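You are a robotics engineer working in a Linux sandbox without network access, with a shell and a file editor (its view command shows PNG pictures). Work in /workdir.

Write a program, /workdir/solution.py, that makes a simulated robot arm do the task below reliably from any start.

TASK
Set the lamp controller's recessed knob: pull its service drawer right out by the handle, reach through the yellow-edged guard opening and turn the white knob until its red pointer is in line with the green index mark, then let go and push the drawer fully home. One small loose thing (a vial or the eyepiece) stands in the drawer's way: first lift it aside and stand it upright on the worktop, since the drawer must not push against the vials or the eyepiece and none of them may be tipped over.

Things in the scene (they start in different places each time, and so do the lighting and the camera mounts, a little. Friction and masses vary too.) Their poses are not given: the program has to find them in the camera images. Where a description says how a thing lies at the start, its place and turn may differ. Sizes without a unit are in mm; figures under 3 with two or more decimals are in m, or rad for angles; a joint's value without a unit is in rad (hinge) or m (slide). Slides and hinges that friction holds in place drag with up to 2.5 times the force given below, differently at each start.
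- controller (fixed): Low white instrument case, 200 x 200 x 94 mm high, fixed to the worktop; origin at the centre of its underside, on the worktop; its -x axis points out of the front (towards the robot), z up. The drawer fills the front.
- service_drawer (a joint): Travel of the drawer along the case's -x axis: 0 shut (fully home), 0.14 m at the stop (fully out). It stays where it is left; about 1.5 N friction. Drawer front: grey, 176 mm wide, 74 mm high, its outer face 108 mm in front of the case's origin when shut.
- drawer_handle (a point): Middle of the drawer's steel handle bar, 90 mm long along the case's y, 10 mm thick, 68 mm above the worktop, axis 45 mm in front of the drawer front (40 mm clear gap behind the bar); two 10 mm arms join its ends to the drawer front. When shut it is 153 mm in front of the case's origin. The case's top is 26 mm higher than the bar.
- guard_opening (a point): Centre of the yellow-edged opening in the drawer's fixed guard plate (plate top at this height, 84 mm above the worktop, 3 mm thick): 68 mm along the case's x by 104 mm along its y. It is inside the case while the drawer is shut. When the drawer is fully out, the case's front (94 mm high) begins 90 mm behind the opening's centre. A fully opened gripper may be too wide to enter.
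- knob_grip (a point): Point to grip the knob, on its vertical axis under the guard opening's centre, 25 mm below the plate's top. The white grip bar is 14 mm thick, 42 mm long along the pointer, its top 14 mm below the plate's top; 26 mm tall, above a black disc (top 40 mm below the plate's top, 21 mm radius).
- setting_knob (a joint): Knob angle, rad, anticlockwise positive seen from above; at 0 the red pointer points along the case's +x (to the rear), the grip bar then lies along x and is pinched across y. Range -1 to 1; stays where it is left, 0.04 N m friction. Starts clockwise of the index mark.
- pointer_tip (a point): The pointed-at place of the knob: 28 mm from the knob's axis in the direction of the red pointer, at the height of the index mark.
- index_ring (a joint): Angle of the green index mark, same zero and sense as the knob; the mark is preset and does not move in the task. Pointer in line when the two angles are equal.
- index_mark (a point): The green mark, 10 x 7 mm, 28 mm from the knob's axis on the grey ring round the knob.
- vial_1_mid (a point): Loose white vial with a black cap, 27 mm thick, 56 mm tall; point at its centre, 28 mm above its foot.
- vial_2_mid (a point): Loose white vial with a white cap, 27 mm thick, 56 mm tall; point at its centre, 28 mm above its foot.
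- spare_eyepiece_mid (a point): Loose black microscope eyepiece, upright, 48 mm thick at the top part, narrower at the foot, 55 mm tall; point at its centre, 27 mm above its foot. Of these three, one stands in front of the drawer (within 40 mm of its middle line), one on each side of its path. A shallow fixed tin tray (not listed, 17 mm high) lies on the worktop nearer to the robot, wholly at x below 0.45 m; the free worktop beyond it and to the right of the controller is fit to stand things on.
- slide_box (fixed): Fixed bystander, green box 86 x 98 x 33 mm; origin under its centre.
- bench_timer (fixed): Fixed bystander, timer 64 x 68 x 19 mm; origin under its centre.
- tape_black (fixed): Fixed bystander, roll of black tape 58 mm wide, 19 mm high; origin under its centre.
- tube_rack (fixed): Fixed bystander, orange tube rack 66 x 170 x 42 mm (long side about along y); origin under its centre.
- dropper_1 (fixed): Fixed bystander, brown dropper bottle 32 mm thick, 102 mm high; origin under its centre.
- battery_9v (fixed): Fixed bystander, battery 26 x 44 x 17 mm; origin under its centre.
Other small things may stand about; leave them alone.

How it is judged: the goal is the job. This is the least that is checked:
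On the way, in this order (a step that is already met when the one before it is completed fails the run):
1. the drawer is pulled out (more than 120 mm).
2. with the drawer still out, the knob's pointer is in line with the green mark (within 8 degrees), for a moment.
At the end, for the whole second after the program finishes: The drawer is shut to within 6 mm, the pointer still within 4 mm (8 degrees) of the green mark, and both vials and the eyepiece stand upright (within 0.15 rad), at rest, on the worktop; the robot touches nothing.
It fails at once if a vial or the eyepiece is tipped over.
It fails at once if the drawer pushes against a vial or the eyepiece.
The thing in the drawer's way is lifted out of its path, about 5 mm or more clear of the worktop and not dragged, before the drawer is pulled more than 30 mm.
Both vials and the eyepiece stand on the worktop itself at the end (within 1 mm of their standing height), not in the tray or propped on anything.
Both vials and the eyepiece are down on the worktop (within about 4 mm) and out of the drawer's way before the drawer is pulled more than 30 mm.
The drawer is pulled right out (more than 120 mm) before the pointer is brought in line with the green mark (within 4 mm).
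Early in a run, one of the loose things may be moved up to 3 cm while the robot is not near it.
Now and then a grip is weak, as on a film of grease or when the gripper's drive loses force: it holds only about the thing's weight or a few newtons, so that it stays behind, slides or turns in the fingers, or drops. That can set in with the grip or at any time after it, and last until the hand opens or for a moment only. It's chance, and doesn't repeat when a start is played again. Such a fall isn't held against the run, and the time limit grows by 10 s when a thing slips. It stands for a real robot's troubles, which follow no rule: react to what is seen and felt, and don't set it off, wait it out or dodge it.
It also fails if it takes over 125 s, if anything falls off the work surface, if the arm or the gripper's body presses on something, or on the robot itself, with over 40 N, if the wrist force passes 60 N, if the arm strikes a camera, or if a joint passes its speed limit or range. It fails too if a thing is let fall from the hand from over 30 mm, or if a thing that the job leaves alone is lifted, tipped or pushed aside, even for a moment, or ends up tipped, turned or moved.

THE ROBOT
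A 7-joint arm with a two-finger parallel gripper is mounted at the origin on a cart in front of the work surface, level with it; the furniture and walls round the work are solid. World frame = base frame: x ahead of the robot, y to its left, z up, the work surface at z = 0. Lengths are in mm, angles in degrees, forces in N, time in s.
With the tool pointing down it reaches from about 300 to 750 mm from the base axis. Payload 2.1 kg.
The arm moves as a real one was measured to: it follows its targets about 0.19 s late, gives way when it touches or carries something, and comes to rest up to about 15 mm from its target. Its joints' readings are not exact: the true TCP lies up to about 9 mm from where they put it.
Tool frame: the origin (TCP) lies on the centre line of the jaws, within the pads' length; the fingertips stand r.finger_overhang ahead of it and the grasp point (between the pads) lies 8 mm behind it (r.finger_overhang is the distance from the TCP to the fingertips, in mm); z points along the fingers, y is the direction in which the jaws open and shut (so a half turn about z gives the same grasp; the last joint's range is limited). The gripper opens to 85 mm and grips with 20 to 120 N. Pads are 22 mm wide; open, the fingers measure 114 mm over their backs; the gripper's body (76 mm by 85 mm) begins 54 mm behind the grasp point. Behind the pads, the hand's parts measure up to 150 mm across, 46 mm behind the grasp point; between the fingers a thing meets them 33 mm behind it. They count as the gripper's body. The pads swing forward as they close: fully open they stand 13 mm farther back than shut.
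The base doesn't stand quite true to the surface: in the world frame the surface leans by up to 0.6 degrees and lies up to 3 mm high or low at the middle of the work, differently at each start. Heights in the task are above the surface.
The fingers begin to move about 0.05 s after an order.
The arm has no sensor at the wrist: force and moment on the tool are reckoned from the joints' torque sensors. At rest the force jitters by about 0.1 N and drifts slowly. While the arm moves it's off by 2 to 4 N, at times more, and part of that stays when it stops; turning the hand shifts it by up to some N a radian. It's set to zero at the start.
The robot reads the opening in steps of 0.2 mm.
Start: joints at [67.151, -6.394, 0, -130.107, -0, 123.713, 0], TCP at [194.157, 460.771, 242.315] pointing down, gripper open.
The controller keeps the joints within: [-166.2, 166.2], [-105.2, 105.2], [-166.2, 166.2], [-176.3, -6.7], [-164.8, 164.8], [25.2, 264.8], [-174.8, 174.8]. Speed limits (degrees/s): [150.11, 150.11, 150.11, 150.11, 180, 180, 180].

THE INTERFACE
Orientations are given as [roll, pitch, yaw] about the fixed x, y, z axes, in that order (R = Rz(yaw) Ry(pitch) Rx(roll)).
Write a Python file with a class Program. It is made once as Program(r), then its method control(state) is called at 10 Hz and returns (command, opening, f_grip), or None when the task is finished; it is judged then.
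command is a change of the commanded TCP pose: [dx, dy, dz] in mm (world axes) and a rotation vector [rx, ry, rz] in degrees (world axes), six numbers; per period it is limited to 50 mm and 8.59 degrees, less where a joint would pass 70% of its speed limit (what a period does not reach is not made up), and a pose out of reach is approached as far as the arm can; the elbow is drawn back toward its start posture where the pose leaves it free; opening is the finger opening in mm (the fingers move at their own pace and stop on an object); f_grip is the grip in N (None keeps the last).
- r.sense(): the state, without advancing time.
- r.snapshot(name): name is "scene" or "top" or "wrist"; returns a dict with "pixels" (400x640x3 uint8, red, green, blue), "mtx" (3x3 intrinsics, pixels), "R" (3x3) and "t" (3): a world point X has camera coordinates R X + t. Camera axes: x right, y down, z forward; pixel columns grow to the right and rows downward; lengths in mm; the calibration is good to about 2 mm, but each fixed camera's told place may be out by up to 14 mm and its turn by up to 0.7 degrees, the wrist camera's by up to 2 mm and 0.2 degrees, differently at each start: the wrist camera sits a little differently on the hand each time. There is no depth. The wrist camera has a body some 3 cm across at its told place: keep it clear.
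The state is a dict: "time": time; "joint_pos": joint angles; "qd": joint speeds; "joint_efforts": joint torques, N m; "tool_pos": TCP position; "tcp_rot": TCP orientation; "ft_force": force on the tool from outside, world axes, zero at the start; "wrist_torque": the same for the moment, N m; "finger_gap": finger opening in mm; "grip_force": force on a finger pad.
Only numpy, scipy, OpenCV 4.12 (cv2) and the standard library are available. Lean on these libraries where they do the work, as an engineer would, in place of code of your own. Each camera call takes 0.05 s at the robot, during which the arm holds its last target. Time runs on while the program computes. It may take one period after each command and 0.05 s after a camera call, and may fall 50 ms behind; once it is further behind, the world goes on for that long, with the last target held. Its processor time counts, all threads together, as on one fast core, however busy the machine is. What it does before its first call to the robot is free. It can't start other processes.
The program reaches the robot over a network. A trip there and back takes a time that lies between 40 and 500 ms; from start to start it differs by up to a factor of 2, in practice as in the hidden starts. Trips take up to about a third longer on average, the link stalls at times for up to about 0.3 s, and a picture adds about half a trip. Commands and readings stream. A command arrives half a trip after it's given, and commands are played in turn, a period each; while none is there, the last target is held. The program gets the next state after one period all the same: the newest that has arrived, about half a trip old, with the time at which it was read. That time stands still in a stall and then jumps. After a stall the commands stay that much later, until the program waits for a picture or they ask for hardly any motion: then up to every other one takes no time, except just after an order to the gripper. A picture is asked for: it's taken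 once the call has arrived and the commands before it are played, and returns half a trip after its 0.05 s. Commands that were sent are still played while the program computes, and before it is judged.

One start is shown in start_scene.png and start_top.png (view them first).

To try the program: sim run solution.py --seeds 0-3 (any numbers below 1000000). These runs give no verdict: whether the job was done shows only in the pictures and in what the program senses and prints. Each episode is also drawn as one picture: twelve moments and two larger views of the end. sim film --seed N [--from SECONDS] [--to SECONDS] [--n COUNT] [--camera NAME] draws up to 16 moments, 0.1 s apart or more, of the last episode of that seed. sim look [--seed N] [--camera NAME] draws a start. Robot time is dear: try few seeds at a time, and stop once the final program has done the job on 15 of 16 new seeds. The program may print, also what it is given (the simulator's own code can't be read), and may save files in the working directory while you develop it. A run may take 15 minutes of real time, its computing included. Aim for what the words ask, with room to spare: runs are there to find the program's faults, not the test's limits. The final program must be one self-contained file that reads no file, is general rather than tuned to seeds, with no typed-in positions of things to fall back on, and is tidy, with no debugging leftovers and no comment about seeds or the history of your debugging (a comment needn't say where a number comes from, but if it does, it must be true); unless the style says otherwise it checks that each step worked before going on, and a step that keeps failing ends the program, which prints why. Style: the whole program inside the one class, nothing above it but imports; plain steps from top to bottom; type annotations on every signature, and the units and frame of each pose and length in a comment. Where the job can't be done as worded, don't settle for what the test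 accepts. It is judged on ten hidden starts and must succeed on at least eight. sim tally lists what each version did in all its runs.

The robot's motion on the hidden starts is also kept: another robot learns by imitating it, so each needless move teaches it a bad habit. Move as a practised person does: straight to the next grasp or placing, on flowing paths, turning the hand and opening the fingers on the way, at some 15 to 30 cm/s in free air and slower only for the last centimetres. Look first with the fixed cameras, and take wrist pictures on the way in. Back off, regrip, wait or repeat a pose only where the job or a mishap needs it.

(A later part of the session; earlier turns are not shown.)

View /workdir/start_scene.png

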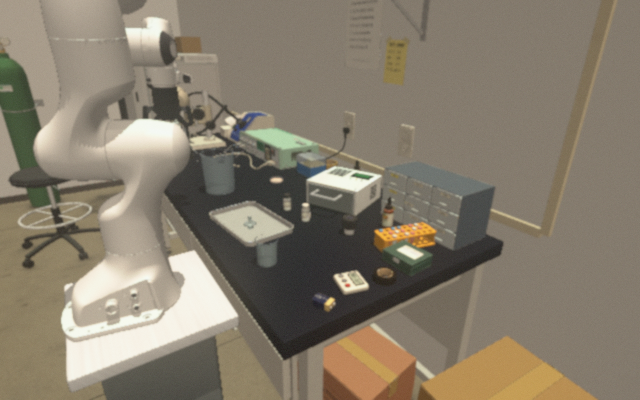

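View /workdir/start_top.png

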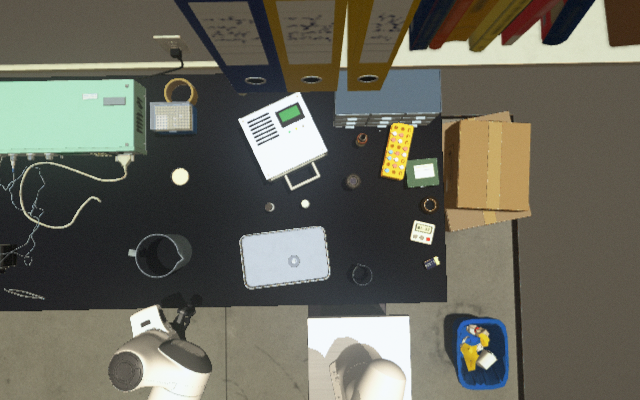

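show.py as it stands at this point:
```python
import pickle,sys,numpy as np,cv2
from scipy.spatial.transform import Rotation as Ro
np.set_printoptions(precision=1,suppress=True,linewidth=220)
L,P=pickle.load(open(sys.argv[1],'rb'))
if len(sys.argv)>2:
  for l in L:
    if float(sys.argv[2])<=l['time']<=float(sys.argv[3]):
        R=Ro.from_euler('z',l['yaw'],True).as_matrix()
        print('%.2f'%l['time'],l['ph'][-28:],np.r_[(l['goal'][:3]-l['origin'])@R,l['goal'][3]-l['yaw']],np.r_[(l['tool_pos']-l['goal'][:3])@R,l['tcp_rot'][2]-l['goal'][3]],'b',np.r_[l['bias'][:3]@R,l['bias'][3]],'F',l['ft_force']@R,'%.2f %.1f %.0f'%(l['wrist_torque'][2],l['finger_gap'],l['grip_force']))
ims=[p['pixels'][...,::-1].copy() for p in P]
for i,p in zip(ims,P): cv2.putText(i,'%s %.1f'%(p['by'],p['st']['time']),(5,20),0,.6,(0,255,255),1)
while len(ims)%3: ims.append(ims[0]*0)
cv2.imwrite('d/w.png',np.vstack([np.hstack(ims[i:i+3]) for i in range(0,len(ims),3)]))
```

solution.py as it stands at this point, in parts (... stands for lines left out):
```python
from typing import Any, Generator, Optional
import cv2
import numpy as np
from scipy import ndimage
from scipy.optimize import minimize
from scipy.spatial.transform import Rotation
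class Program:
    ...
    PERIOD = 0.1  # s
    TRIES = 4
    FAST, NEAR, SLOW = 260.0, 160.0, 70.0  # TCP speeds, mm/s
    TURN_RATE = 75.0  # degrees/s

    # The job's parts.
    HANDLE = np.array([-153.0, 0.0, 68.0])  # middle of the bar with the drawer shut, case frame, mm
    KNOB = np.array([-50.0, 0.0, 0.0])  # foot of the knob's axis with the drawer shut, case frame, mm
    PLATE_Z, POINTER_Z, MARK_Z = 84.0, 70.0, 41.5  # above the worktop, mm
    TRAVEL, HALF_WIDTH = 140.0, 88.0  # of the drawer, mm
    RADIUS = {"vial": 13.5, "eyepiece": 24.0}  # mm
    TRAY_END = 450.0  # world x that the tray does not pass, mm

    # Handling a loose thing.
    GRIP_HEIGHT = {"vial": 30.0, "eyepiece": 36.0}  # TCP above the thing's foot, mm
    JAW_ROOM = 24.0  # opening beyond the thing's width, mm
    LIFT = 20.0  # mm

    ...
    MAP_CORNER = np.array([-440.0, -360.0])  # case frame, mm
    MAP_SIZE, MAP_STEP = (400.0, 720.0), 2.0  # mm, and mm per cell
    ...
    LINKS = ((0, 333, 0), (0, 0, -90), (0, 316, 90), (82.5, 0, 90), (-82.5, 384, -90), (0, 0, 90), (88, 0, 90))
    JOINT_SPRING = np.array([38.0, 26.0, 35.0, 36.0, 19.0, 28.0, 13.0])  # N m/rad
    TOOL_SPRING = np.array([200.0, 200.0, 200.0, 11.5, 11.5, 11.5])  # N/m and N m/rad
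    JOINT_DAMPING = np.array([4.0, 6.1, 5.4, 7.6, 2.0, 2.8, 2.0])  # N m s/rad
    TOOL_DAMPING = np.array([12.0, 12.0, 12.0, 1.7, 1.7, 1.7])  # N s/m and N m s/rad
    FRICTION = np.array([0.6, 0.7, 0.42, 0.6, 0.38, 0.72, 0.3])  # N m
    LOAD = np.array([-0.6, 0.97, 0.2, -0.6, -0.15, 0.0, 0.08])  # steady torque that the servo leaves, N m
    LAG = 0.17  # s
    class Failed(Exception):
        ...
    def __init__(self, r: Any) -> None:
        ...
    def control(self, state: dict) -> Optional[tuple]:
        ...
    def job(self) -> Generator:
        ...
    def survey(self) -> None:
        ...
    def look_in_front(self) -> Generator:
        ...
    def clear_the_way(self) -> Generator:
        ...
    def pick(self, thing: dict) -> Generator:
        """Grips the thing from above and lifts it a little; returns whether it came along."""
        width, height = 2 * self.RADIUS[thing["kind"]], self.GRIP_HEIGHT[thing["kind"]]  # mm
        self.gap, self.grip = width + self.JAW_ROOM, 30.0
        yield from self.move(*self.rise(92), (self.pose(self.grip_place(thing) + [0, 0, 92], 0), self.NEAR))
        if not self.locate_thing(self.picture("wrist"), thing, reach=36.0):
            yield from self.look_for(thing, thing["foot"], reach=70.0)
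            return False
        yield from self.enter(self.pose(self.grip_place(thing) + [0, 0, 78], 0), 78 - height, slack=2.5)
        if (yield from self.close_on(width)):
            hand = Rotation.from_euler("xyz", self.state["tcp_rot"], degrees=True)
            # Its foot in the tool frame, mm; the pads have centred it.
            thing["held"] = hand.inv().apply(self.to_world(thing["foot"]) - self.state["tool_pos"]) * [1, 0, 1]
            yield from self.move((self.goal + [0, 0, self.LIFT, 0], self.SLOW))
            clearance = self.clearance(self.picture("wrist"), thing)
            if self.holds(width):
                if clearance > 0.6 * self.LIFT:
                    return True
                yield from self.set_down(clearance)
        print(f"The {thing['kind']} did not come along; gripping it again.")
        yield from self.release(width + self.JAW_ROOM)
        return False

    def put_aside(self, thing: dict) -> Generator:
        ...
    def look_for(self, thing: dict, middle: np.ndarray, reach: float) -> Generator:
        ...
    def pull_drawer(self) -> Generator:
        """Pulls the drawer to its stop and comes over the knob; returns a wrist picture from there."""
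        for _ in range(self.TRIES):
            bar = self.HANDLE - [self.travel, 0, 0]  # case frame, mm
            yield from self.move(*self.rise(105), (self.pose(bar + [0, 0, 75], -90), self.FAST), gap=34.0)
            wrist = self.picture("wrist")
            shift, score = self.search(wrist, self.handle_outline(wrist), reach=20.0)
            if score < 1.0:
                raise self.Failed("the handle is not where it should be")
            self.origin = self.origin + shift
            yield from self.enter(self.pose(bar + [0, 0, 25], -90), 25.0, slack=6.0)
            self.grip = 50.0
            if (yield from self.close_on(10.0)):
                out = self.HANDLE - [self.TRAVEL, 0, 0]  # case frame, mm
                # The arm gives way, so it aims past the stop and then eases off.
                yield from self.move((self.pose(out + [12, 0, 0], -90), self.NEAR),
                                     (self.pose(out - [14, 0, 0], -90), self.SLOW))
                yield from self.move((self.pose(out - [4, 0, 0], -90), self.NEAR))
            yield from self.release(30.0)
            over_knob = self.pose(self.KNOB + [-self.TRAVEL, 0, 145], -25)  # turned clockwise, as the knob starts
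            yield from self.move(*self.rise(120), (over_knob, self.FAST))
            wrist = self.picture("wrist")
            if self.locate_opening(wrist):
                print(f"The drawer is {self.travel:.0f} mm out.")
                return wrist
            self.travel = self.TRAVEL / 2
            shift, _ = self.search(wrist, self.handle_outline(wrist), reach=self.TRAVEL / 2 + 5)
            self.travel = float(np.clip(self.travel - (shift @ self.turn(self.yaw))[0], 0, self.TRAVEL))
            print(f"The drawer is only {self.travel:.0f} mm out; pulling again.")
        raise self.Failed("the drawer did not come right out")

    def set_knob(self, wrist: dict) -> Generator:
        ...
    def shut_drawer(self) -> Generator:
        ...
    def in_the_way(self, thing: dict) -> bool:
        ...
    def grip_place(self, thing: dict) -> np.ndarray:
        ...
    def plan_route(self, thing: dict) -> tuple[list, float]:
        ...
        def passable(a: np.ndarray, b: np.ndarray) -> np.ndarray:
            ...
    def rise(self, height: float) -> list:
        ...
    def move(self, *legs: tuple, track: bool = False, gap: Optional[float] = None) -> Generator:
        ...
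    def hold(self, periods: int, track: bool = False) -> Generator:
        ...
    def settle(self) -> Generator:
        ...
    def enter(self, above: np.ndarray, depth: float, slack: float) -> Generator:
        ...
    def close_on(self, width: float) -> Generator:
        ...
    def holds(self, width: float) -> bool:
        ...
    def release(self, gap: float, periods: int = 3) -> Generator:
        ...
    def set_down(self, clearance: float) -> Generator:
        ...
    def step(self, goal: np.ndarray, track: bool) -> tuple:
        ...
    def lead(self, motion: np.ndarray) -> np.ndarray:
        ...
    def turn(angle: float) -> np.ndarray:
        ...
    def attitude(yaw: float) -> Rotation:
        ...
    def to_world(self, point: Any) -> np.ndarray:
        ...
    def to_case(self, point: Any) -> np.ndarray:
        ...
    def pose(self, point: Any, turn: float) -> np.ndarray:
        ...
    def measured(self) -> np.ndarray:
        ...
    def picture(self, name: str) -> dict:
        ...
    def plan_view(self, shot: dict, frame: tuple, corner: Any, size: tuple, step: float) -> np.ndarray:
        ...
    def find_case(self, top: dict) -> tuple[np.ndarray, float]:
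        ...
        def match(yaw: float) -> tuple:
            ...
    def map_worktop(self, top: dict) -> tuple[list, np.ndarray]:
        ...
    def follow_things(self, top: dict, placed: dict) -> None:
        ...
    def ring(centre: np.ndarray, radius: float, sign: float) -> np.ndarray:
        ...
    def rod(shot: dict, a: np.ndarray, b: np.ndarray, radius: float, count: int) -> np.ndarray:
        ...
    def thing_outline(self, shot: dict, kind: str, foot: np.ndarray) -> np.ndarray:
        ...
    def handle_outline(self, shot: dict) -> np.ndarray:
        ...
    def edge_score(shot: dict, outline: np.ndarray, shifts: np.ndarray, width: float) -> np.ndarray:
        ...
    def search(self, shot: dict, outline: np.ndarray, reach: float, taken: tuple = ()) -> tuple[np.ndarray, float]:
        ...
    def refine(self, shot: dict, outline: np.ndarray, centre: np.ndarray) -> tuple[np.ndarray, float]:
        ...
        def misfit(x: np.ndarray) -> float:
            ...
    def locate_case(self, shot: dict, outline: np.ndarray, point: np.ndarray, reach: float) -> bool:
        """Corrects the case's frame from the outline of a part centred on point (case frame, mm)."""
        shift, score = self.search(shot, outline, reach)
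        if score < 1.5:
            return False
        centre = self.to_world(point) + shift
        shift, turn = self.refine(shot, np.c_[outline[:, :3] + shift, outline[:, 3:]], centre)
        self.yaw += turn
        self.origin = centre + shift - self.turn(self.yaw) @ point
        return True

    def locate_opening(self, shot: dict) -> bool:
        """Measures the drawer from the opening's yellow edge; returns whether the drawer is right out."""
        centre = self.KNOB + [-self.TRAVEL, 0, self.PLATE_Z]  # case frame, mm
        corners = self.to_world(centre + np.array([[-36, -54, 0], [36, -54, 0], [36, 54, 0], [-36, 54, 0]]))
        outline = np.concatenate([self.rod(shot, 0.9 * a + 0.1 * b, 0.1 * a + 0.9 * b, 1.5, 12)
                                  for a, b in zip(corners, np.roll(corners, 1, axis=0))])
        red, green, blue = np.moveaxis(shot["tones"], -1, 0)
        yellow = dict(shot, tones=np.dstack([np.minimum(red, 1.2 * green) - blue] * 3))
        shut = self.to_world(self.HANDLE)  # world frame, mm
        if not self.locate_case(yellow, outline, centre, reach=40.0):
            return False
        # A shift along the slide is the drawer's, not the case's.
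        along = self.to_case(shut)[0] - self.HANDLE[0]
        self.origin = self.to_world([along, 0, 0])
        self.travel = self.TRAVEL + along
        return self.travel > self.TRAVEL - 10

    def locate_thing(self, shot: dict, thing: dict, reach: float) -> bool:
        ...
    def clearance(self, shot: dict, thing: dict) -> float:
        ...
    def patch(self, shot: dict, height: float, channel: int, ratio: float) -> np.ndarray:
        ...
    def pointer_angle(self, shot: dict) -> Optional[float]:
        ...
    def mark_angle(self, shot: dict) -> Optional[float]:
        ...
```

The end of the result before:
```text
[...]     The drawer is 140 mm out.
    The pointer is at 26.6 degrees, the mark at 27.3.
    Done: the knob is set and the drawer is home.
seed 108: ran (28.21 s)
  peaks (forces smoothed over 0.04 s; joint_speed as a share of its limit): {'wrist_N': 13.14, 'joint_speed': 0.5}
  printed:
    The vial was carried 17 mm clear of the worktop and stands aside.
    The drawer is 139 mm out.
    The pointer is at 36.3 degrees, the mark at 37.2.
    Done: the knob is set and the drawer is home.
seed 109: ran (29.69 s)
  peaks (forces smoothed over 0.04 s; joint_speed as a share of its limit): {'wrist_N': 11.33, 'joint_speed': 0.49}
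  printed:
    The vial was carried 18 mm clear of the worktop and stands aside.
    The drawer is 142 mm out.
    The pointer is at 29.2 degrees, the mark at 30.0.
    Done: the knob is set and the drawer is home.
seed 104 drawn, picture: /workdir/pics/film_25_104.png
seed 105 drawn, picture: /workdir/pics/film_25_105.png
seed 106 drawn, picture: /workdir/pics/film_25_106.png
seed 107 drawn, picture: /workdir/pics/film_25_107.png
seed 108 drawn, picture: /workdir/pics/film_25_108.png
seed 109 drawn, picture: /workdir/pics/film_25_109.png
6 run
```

```bash
cd /workdir; sim run solution.py --seeds 110-115; sim tally; python3 - <<'E'
import cv2,glob,numpy as np
o=[]
for s in range(100,116):
    im=cv2.imread(sorted(glob.glob(f'pics/film_*_{s}.png'))[-1])
    a=cv2.resize(im[770:1000,760:1000],(290,278),interpolation=cv2.INTER_CUBIC); b=cv2.resize(im[520:620,1000:1110],(306,278),interpolation=cv2.INTER_CUBIC)
    t=np.hstack([a,b]); cv2.putText(t,str(s),(3,18),0,.6,(0,255,255),2); o.append(t)
o+=[o[0]*0]*2
cv2.imwrite('d/ends.png',np.vstack([np.hstack(o[i:i+3]) for i in range(0,18,3)]))
E
```

View /workdir/d/ends.png

```text
seed 110: ran (30.88 s, 0.05 s of it while the program computed)
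  peaks (forces smoothed over 0.04 s; joint_speed as a share of its limit): {'wrist_N': 12.66, 'joint_speed': 0.49}
  printed:
    The eyepiece was carried 18 mm clear of the worktop and stands aside.
    The drawer is 140 mm out.
    The pointer is at 23.9 degrees, the mark at 24.9.
    Done: the knob is set and the drawer is home.
seed 111: ran (42.1 s, 0.2 s of it while the program computed)
  peaks (forces smoothed over 0.04 s; joint_speed as a share of its limit): {'wrist_N': 20.27, 'joint_speed': 0.55}
  printed:
    The eyepiece was carried 18 mm clear of the worktop and stands aside.
    The drawer is only 128 mm out; pulling again.
    The drawer is only 127 mm out; pulling again.
    The drawer is only 126 mm out; pulling again.
    The drawer is only 125 mm out; pulling again.
    Stopped: the drawer did not come right out.
seed 112: ran (29.28 s, 0.11 s of it while the program computed)
  peaks (forces smoothed over 0.04 s; joint_speed as a share of its limit): {'wrist_N': 10.9, 'joint_speed': 0.52}
  printed:
    The eyepiece was carried 16 mm clear of the worktop and stands aside.
    The drawer is 141 mm out.
    The pointer is at 31.9 degrees, the mark at 33.1.
    Done: the knob is set and the drawer is home.
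seed 113: ran (31.29 s, 0.1 s of it while the program computed)
  peaks (forces smoothed over 0.04 s; joint_speed as a share of its limit): {'wrist_N': 14.04, 'joint_speed': 0.51}
  printed:
    The vial was carried 18 mm clear of the worktop and stands aside.
    The drawer is 142 mm out.
    The pointer is at 39.6 degrees, the mark at 40.6.
    Done: the knob is set and the drawer is home.
seed 114: ran (31.93 s, 0.07 s of it while the program computed)
  peaks (forces smoothed over 0.04 s; joint_speed as a share of its limit): {'wrist_N': 13.08, 'joint_speed': 0.51}
  printed:
    The vial was carried 17 mm clear of the worktop and stands aside.
    The drawer is 140 mm out.
    The pointer is at 13.6 degrees, the mark at 14.7.
    Done: the knob is set and the drawer is home.
seed 115: ran (31.22 s, 0.05 s of it while the program computed)
  peaks (forces smoothed over 0.04 s; joint_speed as a share of its limit): {'wrist_N': 13.14, 'joint_speed': 0.52}
  printed:
    The eyepiece was carried 19 mm clear of the worktop and stands aside.
    The drawer is 140 mm out.
    The pointer is at 37.1 degrees, the mark at 37.9.
    Done: the knob is set and the drawer is home.
seed 110 drawn, picture: /workdir/pics/film_31_110.png
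seed 111 drawn, picture: /workdir/pics/film_31_111.png
seed 112 drawn, picture: /workdir/pics/film_31_112.png
seed 113 drawn, picture: /workdir/pics/film_31_113.png
seed 114 drawn, picture: /workdir/pics/film_31_114.png
seed 115 drawn, picture: /workdir/pics/film_31_115.png
6 run
version 1, grab.py: 2 runs, on seeds 0-1; peak wrist force 0 N, highest fall 0 mm, largest shift of a thing to be left alone 0 mm
version 2, ex1.py: 2 runs, on seeds 2-3; peak wrist force 1 N, highest fall 0 mm, largest shift of a thing to be left alone 0 mm
version 3, dev.py: 1 runs, on seeds 4; peak wrist force 4 N, highest fall 1 mm, largest shift of a thing to be left alone 1 mm
version 4, dev.py: 1 runs, on seeds 4; peak wrist force 11 N, highest fall 0 mm, largest shift of a thing to be left alone 1 mm
version 5, dev.py: 1 runs, on seeds 5; peak wrist force 8 N, highest fall 0 mm, largest shift of a thing to be left alone 0 mm
version 6, dev.py: 4 runs, on seeds 6-9; peak wrist force 13 N, highest fall 0 mm, largest shift of a thing to be left alone 0 mm
version 7, dev.py: 2 runs, on seeds 41-42; peak wrist force 2 N, highest fall 0 mm, largest shift of a thing to be left alone 1 mm
version 8, dev.py: 2 runs, on seeds 41-42; peak wrist force 15 N, highest fall 15 mm, largest shift of a thing to be left alone 1 mm
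version 9, solution.py as it stands: 16 runs, on seeds 100-115; peak wrist force 20 N, highest fall 0 mm, largest shift of a thing to be left alone 1 mm
```

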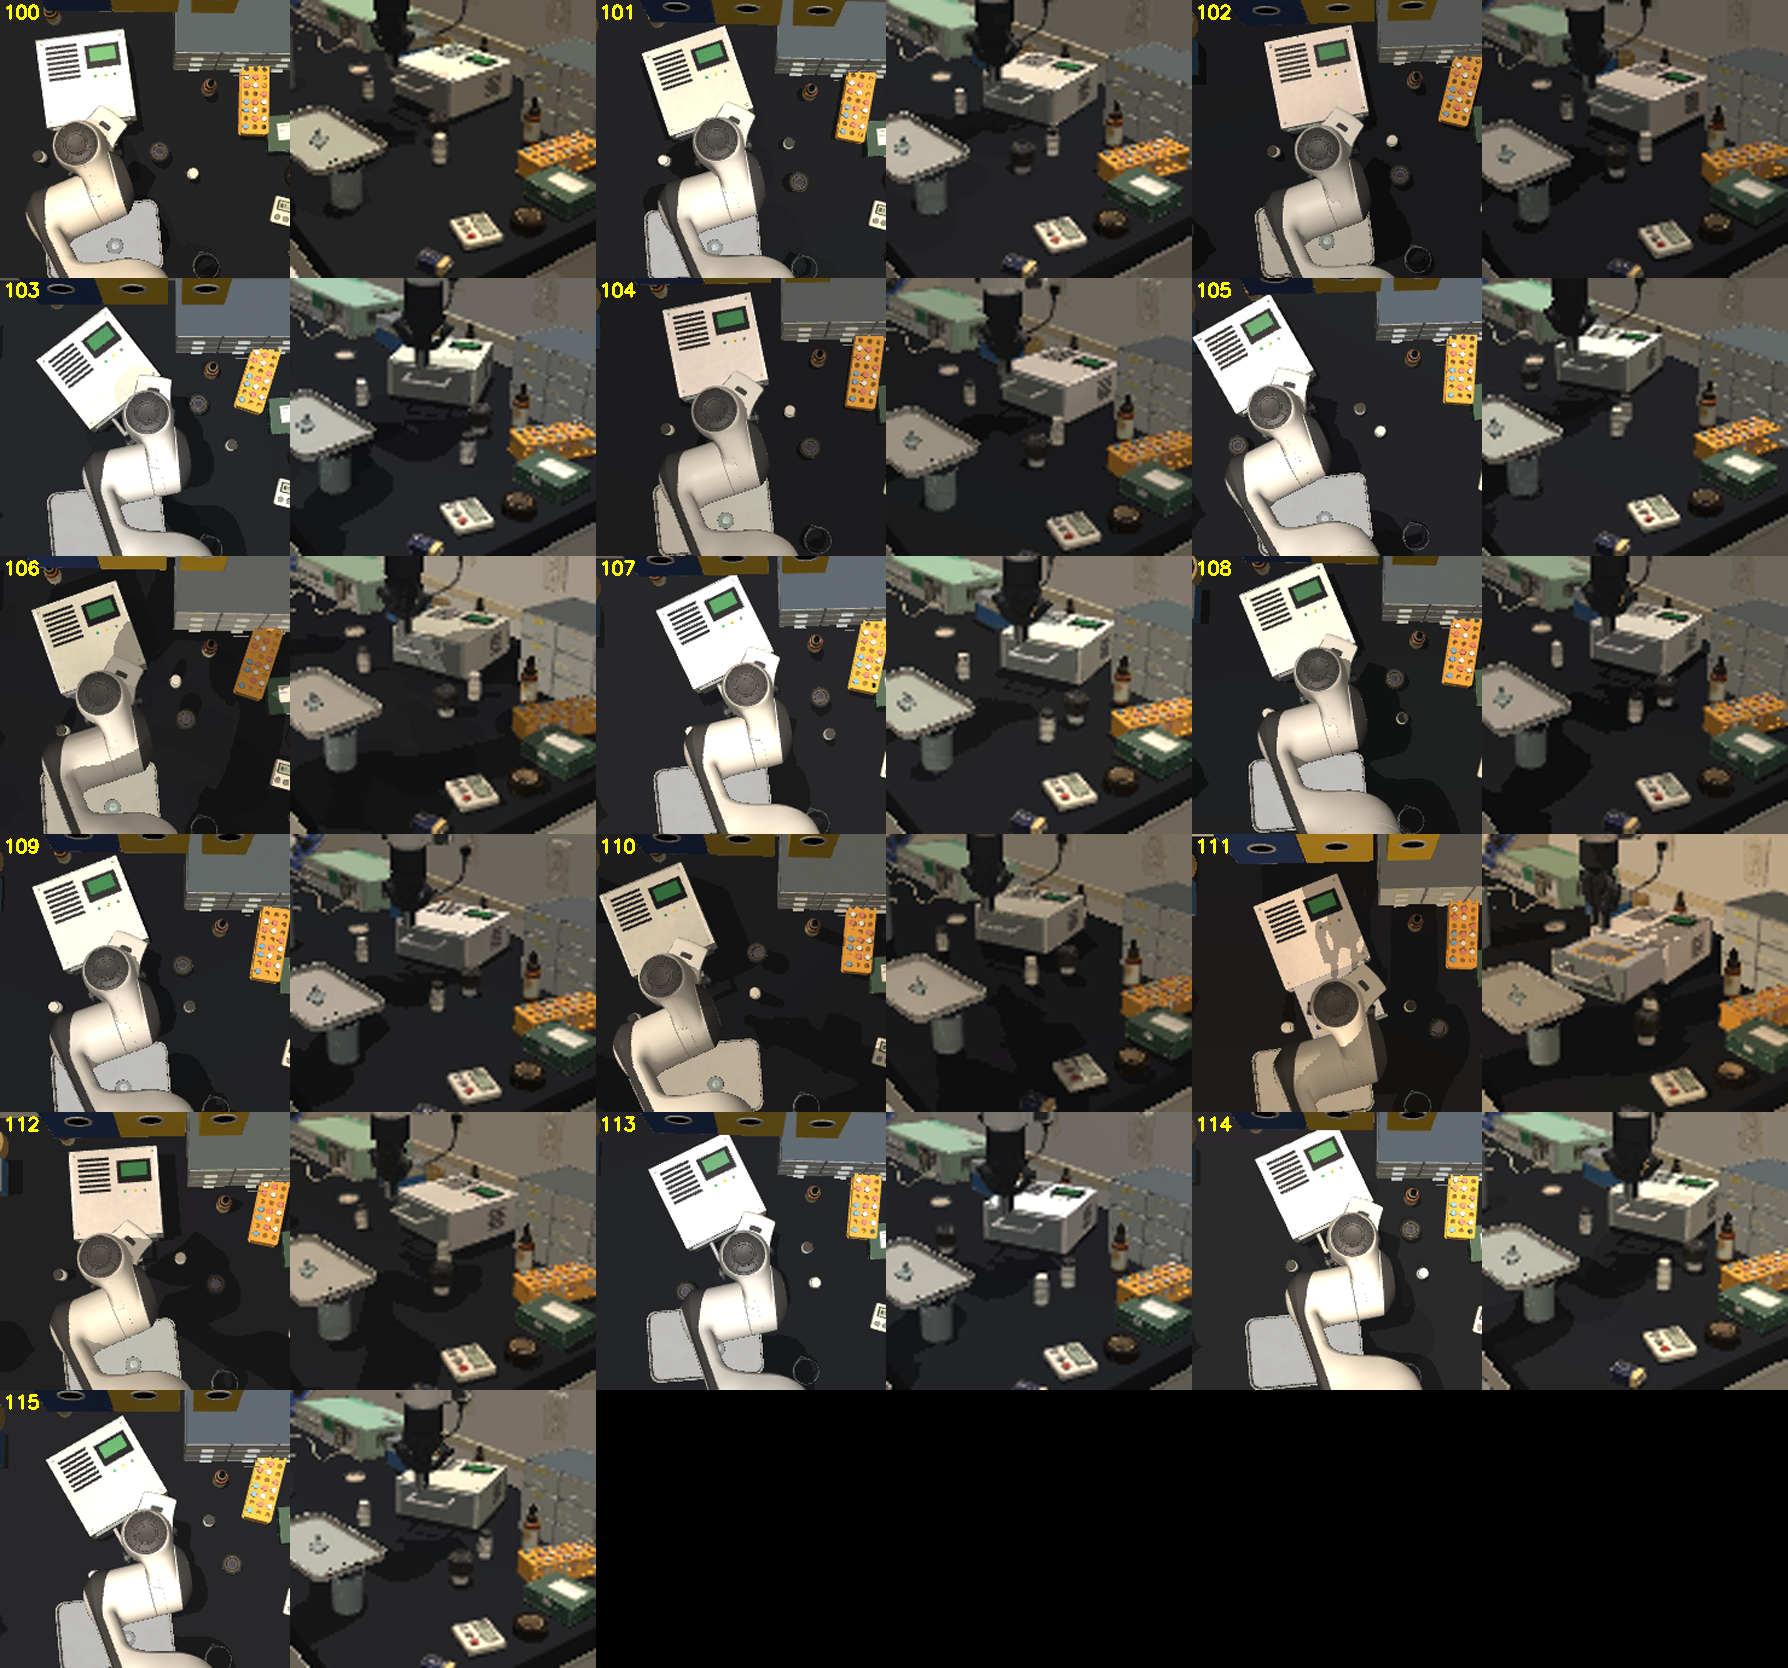

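```bash
cd /workdir; sim film --seed 111 --from 19 --to 24 --n 6 --camera wrist; ls -t pics | head -1
```

View /workdir/pics/film_31_111.png

```text
picture: /workdir/pics/part_0_111.png
part_0_111.png
```

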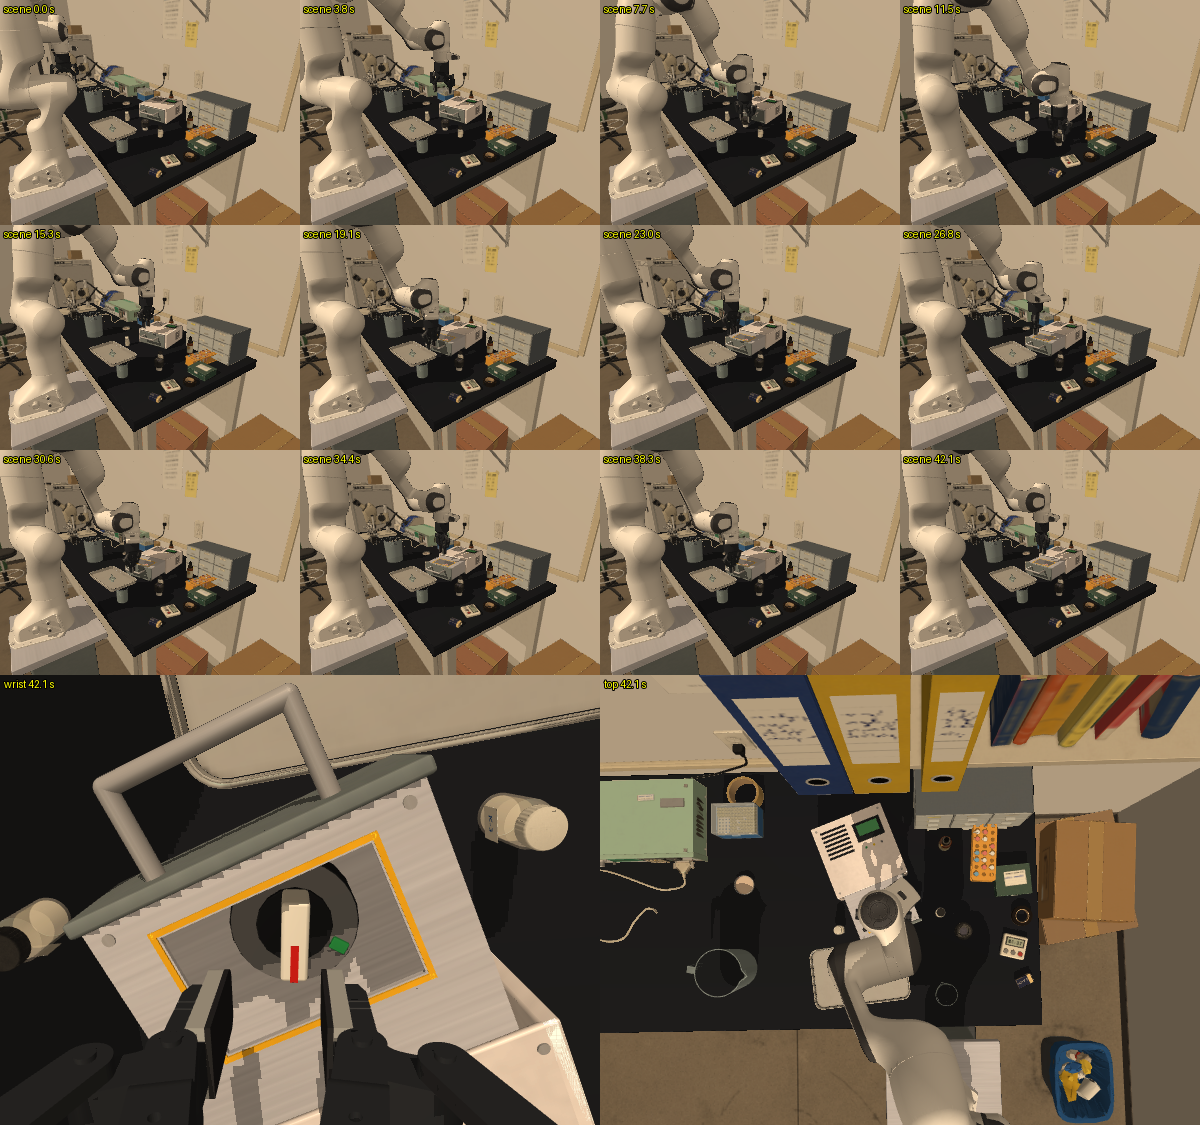

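```bash
cd /workdir; sed 's/TRIES = 4/TRIES = 1/' solution.py | cat - tail.py > dev.py; sim run dev.py --seeds 111; python3 show.py $(ls -t d/r_*|head -1) 15 21 | cut -c1-170 | awk 'NR%3==0'
```

View /workdir/d/w.png

```text
seed 111: ran (22.11 s, 0.12 s of it while the program computed)
  peaks (forces smoothed over 0.04 s; joint_speed as a share of its limit): {'wrist_N': 19.84, 'joint_speed': 0.54}
  printed:
      3.5 search locate_case [12.8  6.   0. ] 2.08
      3.5 refine [-2.5  0.1  4.4] 1.0
      3.5 search locate_thing [-2.9 -3.2  0. ] 2.21
      3.5 search locate_thing [-1.5 -0.7  0. ] 1.36
      3.5 search locate_thing [-2.8  0.6  0. ] 2.06
      3.5 yaw 21 [('vial', array([-232.9, -144.2])), ('eyepiece', array([-211.3,  -31.1])), ('vial', array([-174.4,  132.8]))]
      5.2 search locate_thing [-2.   1.6  0. ] 1.54
      6.8 closed True 45.74699999999999 30.849370229698252 [-0.5  0.4  0.7] [-0.6 -2.2 -0.5]
      7.9 foot 18.312086594668116
     10.6 foot 19.307100457793425
     12.1 settled [-308.9 -178.3   37.2] [1.1 1.7 7.5] [-3.4 -1.4  5.7]
     12.7 after [array([-232.9, -144.2]), array([-308.9, -178.3]), array([-174.4,  132.8])]
    The eyepiece was carried 19 mm clear of the worktop and stands aside.
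     14.9 search pull_drawer [-1.  -0.5  0. ] 2.13
     16.5 closed True 8.487 34.26037788391113 [-0.8  1.  -0.6] [-7.7  0.2  8.5]
     20.6 search locate_case [13.1  1.8  0. ] 2.22
     20.6 refine [-0.3  0.   1.3] 0.1
     20.6 search pull_drawer [-57.6   1.4   0. ] 1.52
    The drawer is only 128 mm out; pulling again.
    Stopped: the drawer did not come right out.
    d/r_2215469.pkl travel 127.6
seed 111 drawn, picture: /workdir/pics/film_32_111.png
1 run
15.32 job/pull_drawer/enter/move [-152.9    0.    92.4  -90. ] [ 1.7  4.9 51.1  0.7] b [ 0.4 -0.1  0.   0. ] F [-2.4 -1.2  0.8] 0.04 33.9 0
15.58 job/pull_drawer/enter/move [-153.     0.    71.6  -90. ] [ 1.3  4.5 69.   0.3] b [ 0.2 -1.5  0.   0. ] F [-3.1 -0.9  1.1] 0.04 33.9 0
15.92 rawer/close_on/close_on/hold [-153.    0.   68.  -90.] [-0.7  3.6 37.8  0.2] b [ 0.3 -2.   0.   0. ] F [-2.1 -0.4  1.2] 0.02 33.9 0
16.19 rawer/close_on/close_on/hold [-153.    0.   68.  -90.] [-1.7  2.2  7.7  0.1] b [ 0.3 -2.   0.   0. ] F [-2.4  0.   0.2] 0.03 33.9 0
16.48 job/pull_drawer/move [-155.7    0.    68.   -90. ] [ 1.8  1.  -0.6 -0.1] b [ 0.3 -2.   0.   0. ] F [-7.7  0.2  8.5] 0.03 8.5 34
16.73 job/pull_drawer/move [-193.    0.   68.  -90.] [39.3  1.  -0.5 -0.1] b [ 0.3 -2.   0.   0. ] F [-4.2  0.2  1.8] -0.00 7.9 54
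17.10 job/pull_drawer/move [-241.    0.   68.  -90.] [87.3  1.  -0.4 -0.1] b [ 0.3 -2.   0.   0. ] F [-0.8  0.3 -3.3] -0.01 7.9 53
17.42 job/pull_drawer/move [-283.   -0.   68.  -90.] [107.8   1.5  -0.2  -0.1] b [ 0.3 -2.   0.   0. ] F [ 2.4  2.4 -3.9] -0.03 7.9 53
17.69 job/pull_drawer/move [-303.3   -0.    68.   -90. ] [83.2  2.5 -0.  -0.1] b [ 0.3 -2.   0.   0. ] F [-0.1  2.3 -5.4] -0.02 7.9 53
18.01 job/pull_drawer/move [-305.3   -0.    68.   -90. ] [35.6  3.7  0.1 -0. ] b [ 0.3 -2.   0.   0. ] F [ 0.4  2.3 -3.7] -0.03 7.9 53
18.29 job/pull_drawer/move [-297.    0.   68.  -90.] [15.2  4.1  0.1 -0.1] b [ 0.3 -2.   0.   0. ] F [ 9.6  6.7 -8.2] -0.00 7.9 52
18.56 job/pull_drawer/release/hold [-297.    0.   68.  -90.] [15.1  4.2  0.1 -0. ] b [ 0.3 -2.   0.   0. ] F [10.2  5.7 -7.8] -0.00 7.9 52
18.92 job/pull_drawer/move [-294.9    0.   103.1  -88.8] [  8.4   3.9 -36.8  -1.4] b [ 0.3 -2.   0.   0. ] F [-2.  -0.7  0.3] 0.04 23.8 0
19.21 job/pull_drawer/move [-266.1    0.   127.2  -71.2] [-24.    3.  -61.6 -19.1] b [ 0.3 -2.   0.   0. ] F [-2.  -0.6 -0.4] 0.03 30.0 0
19.48 job/pull_drawer/move [-229.1    0.   135.9  -48.8] [-61.4   2.6 -50.6 -40.8] b [ 0.3 -2.   0.   0. ] F [-3.2  0.1 -1.2] 0.03 30.0 0
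19.81 job/pull_drawer/move [-196.2    0.   143.6  -28.8] [-76.2   1.4 -19.3 -45.9] b [ 0.3 -2.   0.   0. ] F [-3.5 -0.6  0.5] 0.03 30.0 0
20.11  [-190.    -1.8  143.7  -25.1] [-48.    1.6 -11.1 -27.9] b [ 0.3 -2.   0.   0. ] F [-2.9 -1.3  1.1] 0.02 30.0 0
```

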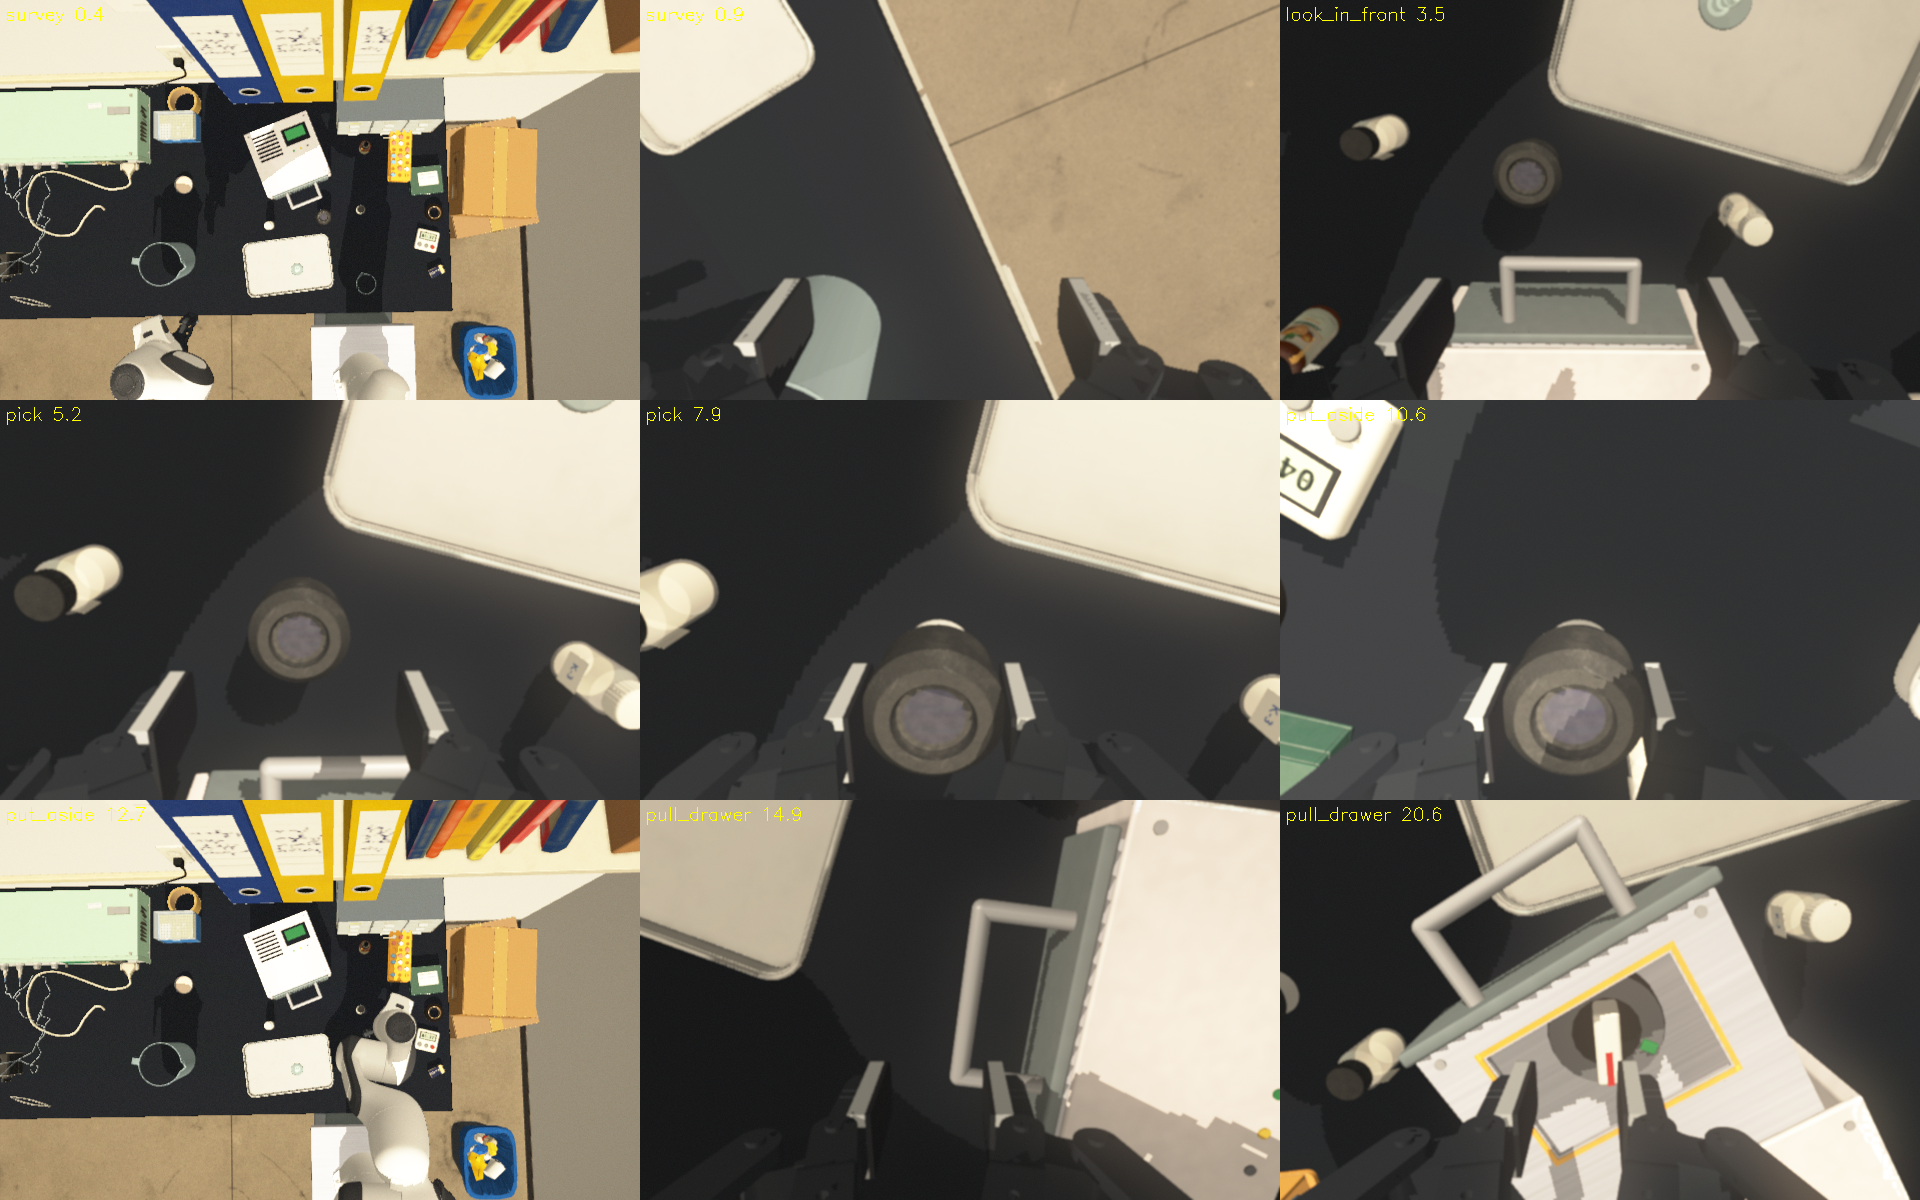

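```bash
cd /workdir; cat > an10.py <<'E'
import pickle,numpy as np,cv2
from solution import Program
L,P=pickle.load(open('d/r_2215469.pkl','rb'))
class R:
    def sense(s): return s.c['st']
    def snapshot(s,n): return s.c
r=R(); r.c=P[2]; p=Program(r); s=p.picture('wrist'); p.origin=P[3]['origin'];p.yaw=P[3]['yaw']
v=p.plan_view(s,(p.origin,p.yaw),np.array([-330,-88,17.]),(110,176),.5)
m=v.min(2)>110; ys,xs=np.nonzero(m); print('tray rim reaches case x',-330+.5*xs.max(),'at y',-88+.5*ys[xs.argmax()],'-> drawer front meets it at travel',-108-(-330+.5*xs.max()))
E
python3 an10.py
```

```text
tray rim reaches case x -232.0 at y 87.5 -> drawer front meets it at travel 124.0
```

```bash
cd /workdir; python3 - <<'E'
s=open('solution.py').read()
def sub(a,b):
    global s
    assert a in s,a
    s=s.replace(a,b)
sub('''            if (yield from self.close_on(10.0)):
                out =''','''            pulled = yield from self.close_on(10.0)
            if pulled:
                out =''')
sub("out + [12, 0, 0]","out + [24, 0, 0]")
sub('''(self.pose(out - [4, 0, 0], -90), self.NEAR))
''','''(self.pose(out - [4, 0, 0], -90), self.NEAR))
                pulled = self.holds(10.0)
''')
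sub('''            if self.locate_opening(wrist):
                print(f"The drawer is {self.travel:.0f} mm out.")
                return wrist
            self.travel = self.TRAVEL / 2
            shift, _ = self.search(wrist, self.handle_outline(wrist), reach=self.TRAVEL / 2 + 5)
            self.travel = float(np.clip(self.travel - (shift @ self.turn(self.yaw))[0], 0, self.TRAVEL))
''','''            if not self.locate_opening(wrist):
                self.travel = self.TRAVEL / 2
                shift, _ = self.search(wrist, self.handle_outline(wrist), reach=self.TRAVEL / 2 + 5)
                self.travel = float(np.clip(self.travel - (shift @ self.turn(self.yaw))[0], 0, self.TRAVEL))
            elif self.travel > self.TRAVEL - 7:
                print(f"The drawer is {self.travel:.0f} mm out.")
                return wrist
            elif pulled and self.travel > self.LEAST_TRAVEL:  # the tray's rim can stand in the last of its path
                print(f"The drawer is {self.travel:.0f} mm out, short of its stop, and goes no farther.")
                return wrist
''')
sub('''    TRAVEL, HALF_WIDTH = 140.0, 88.0  # of the drawer, mm
''','''    TRAVEL, HALF_WIDTH = 140.0, 88.0  # of the drawer, mm
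    LEAST_TRAVEL = 120.0  # beyond which the drawer counts as out, mm
''')
sub("returns whether the drawer is right out.","returns whether that edge was found.")
sub("        return self.travel > self.TRAVEL - 10\n","        return True\n")
sub('"""Pulls the drawer to its stop and','"""Pulls the drawer as far as it goes and')
open('solution.py','w').write(s)
E
awk 'length>120{print FILENAME": "FNR}' solution.py; sim run solution.py --seeds 111; sim run solution.py --seeds 200-204
```

```text
seed 111: ran (30.41 s, 0.05 s of it while the program computed)
  peaks (forces smoothed over 0.04 s; joint_speed as a share of its limit): {'wrist_N': 17.31, 'joint_speed': 0.54}
  printed:
    The eyepiece was carried 19 mm clear of the worktop and stands aside.
    The drawer is 127 mm out, short of its stop, and goes no farther.
    The pointer is at 35.8 degrees, the mark at 36.7.
    Done: the knob is set and the drawer is home.
seed 111 drawn, picture: /workdir/pics/film_33_111.png
1 run
seed 200: ran (31.52 s, 0.13 s of it while the program computed)
  peaks (forces smoothed over 0.04 s; joint_speed as a share of its limit): {'wrist_N': 13.73, 'joint_speed': 0.52}
  printed:
    The vial was carried 17 mm clear of the worktop and stands aside.
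    The drawer is 140 mm out.
    The pointer is at 34.3 degrees, the mark at 35.2.
    Done: the knob is set and the drawer is home.
seed 201: ran (30.98 s)
  peaks (forces smoothed over 0.04 s; joint_speed as a share of its limit): {'wrist_N': 12.47, 'joint_speed': 0.51}
  printed:
    The vial was carried 17 mm clear of the worktop and stands aside.
    The drawer is 140 mm out.
    The pointer is at 15.8 degrees, the mark at 16.9.
    Done: the knob is set and the drawer is home.
seed 202: ran (31.12 s, 0.07 s of it while the program computed)
  peaks (forces smoothed over 0.04 s; joint_speed as a share of its limit): {'wrist_N': 12.37, 'joint_speed': 0.51}
  printed:
    The vial was carried 18 mm clear of the worktop and stands aside.
    The drawer is 139 mm out.
    The pointer is at 31.3 degrees, the mark at 32.1.
    Done: the knob is set and the drawer is home.
seed 203: ran (41.82 s, 0.1 s of it while the program computed)
  peaks (forces smoothed over 0.04 s; joint_speed as a share of its limit): {'wrist_N': 11.72, 'joint_speed': 0.52}
  printed:
    The vial was carried 21 mm clear of the worktop and stands aside.
    The drawer is only 130 mm out; pulling again.
    The drawer is only 129 mm out; pulling again.
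    The drawer is only 129 mm out; pulling again.
    The drawer is only 128 mm out; pulling again.
    Stopped: the drawer did not come right out.
seed 204: ran (31.39 s)
  peaks (forces smoothed over 0.04 s; joint_speed as a share of its limit): {'wrist_N': 12.53, 'joint_speed': 0.5}
  printed:
    The vial was carried 17 mm clear of the worktop and stands aside.
    The drawer is 140 mm out.
    The pointer is at 29.4 degrees, the mark at 30.6.
    Done: the knob is set and the drawer is home.
seed 200 drawn, picture: /workdir/pics/film_38_200.png
seed 201 drawn, picture: /workdir/pics/film_38_201.png
seed 202 drawn, picture: /workdir/pics/film_38_202.png
seed 203 drawn, picture: /workdir/pics/film_38_203.png
seed 204 drawn, picture: /workdir/pics/film_38_204.png
5 run
```

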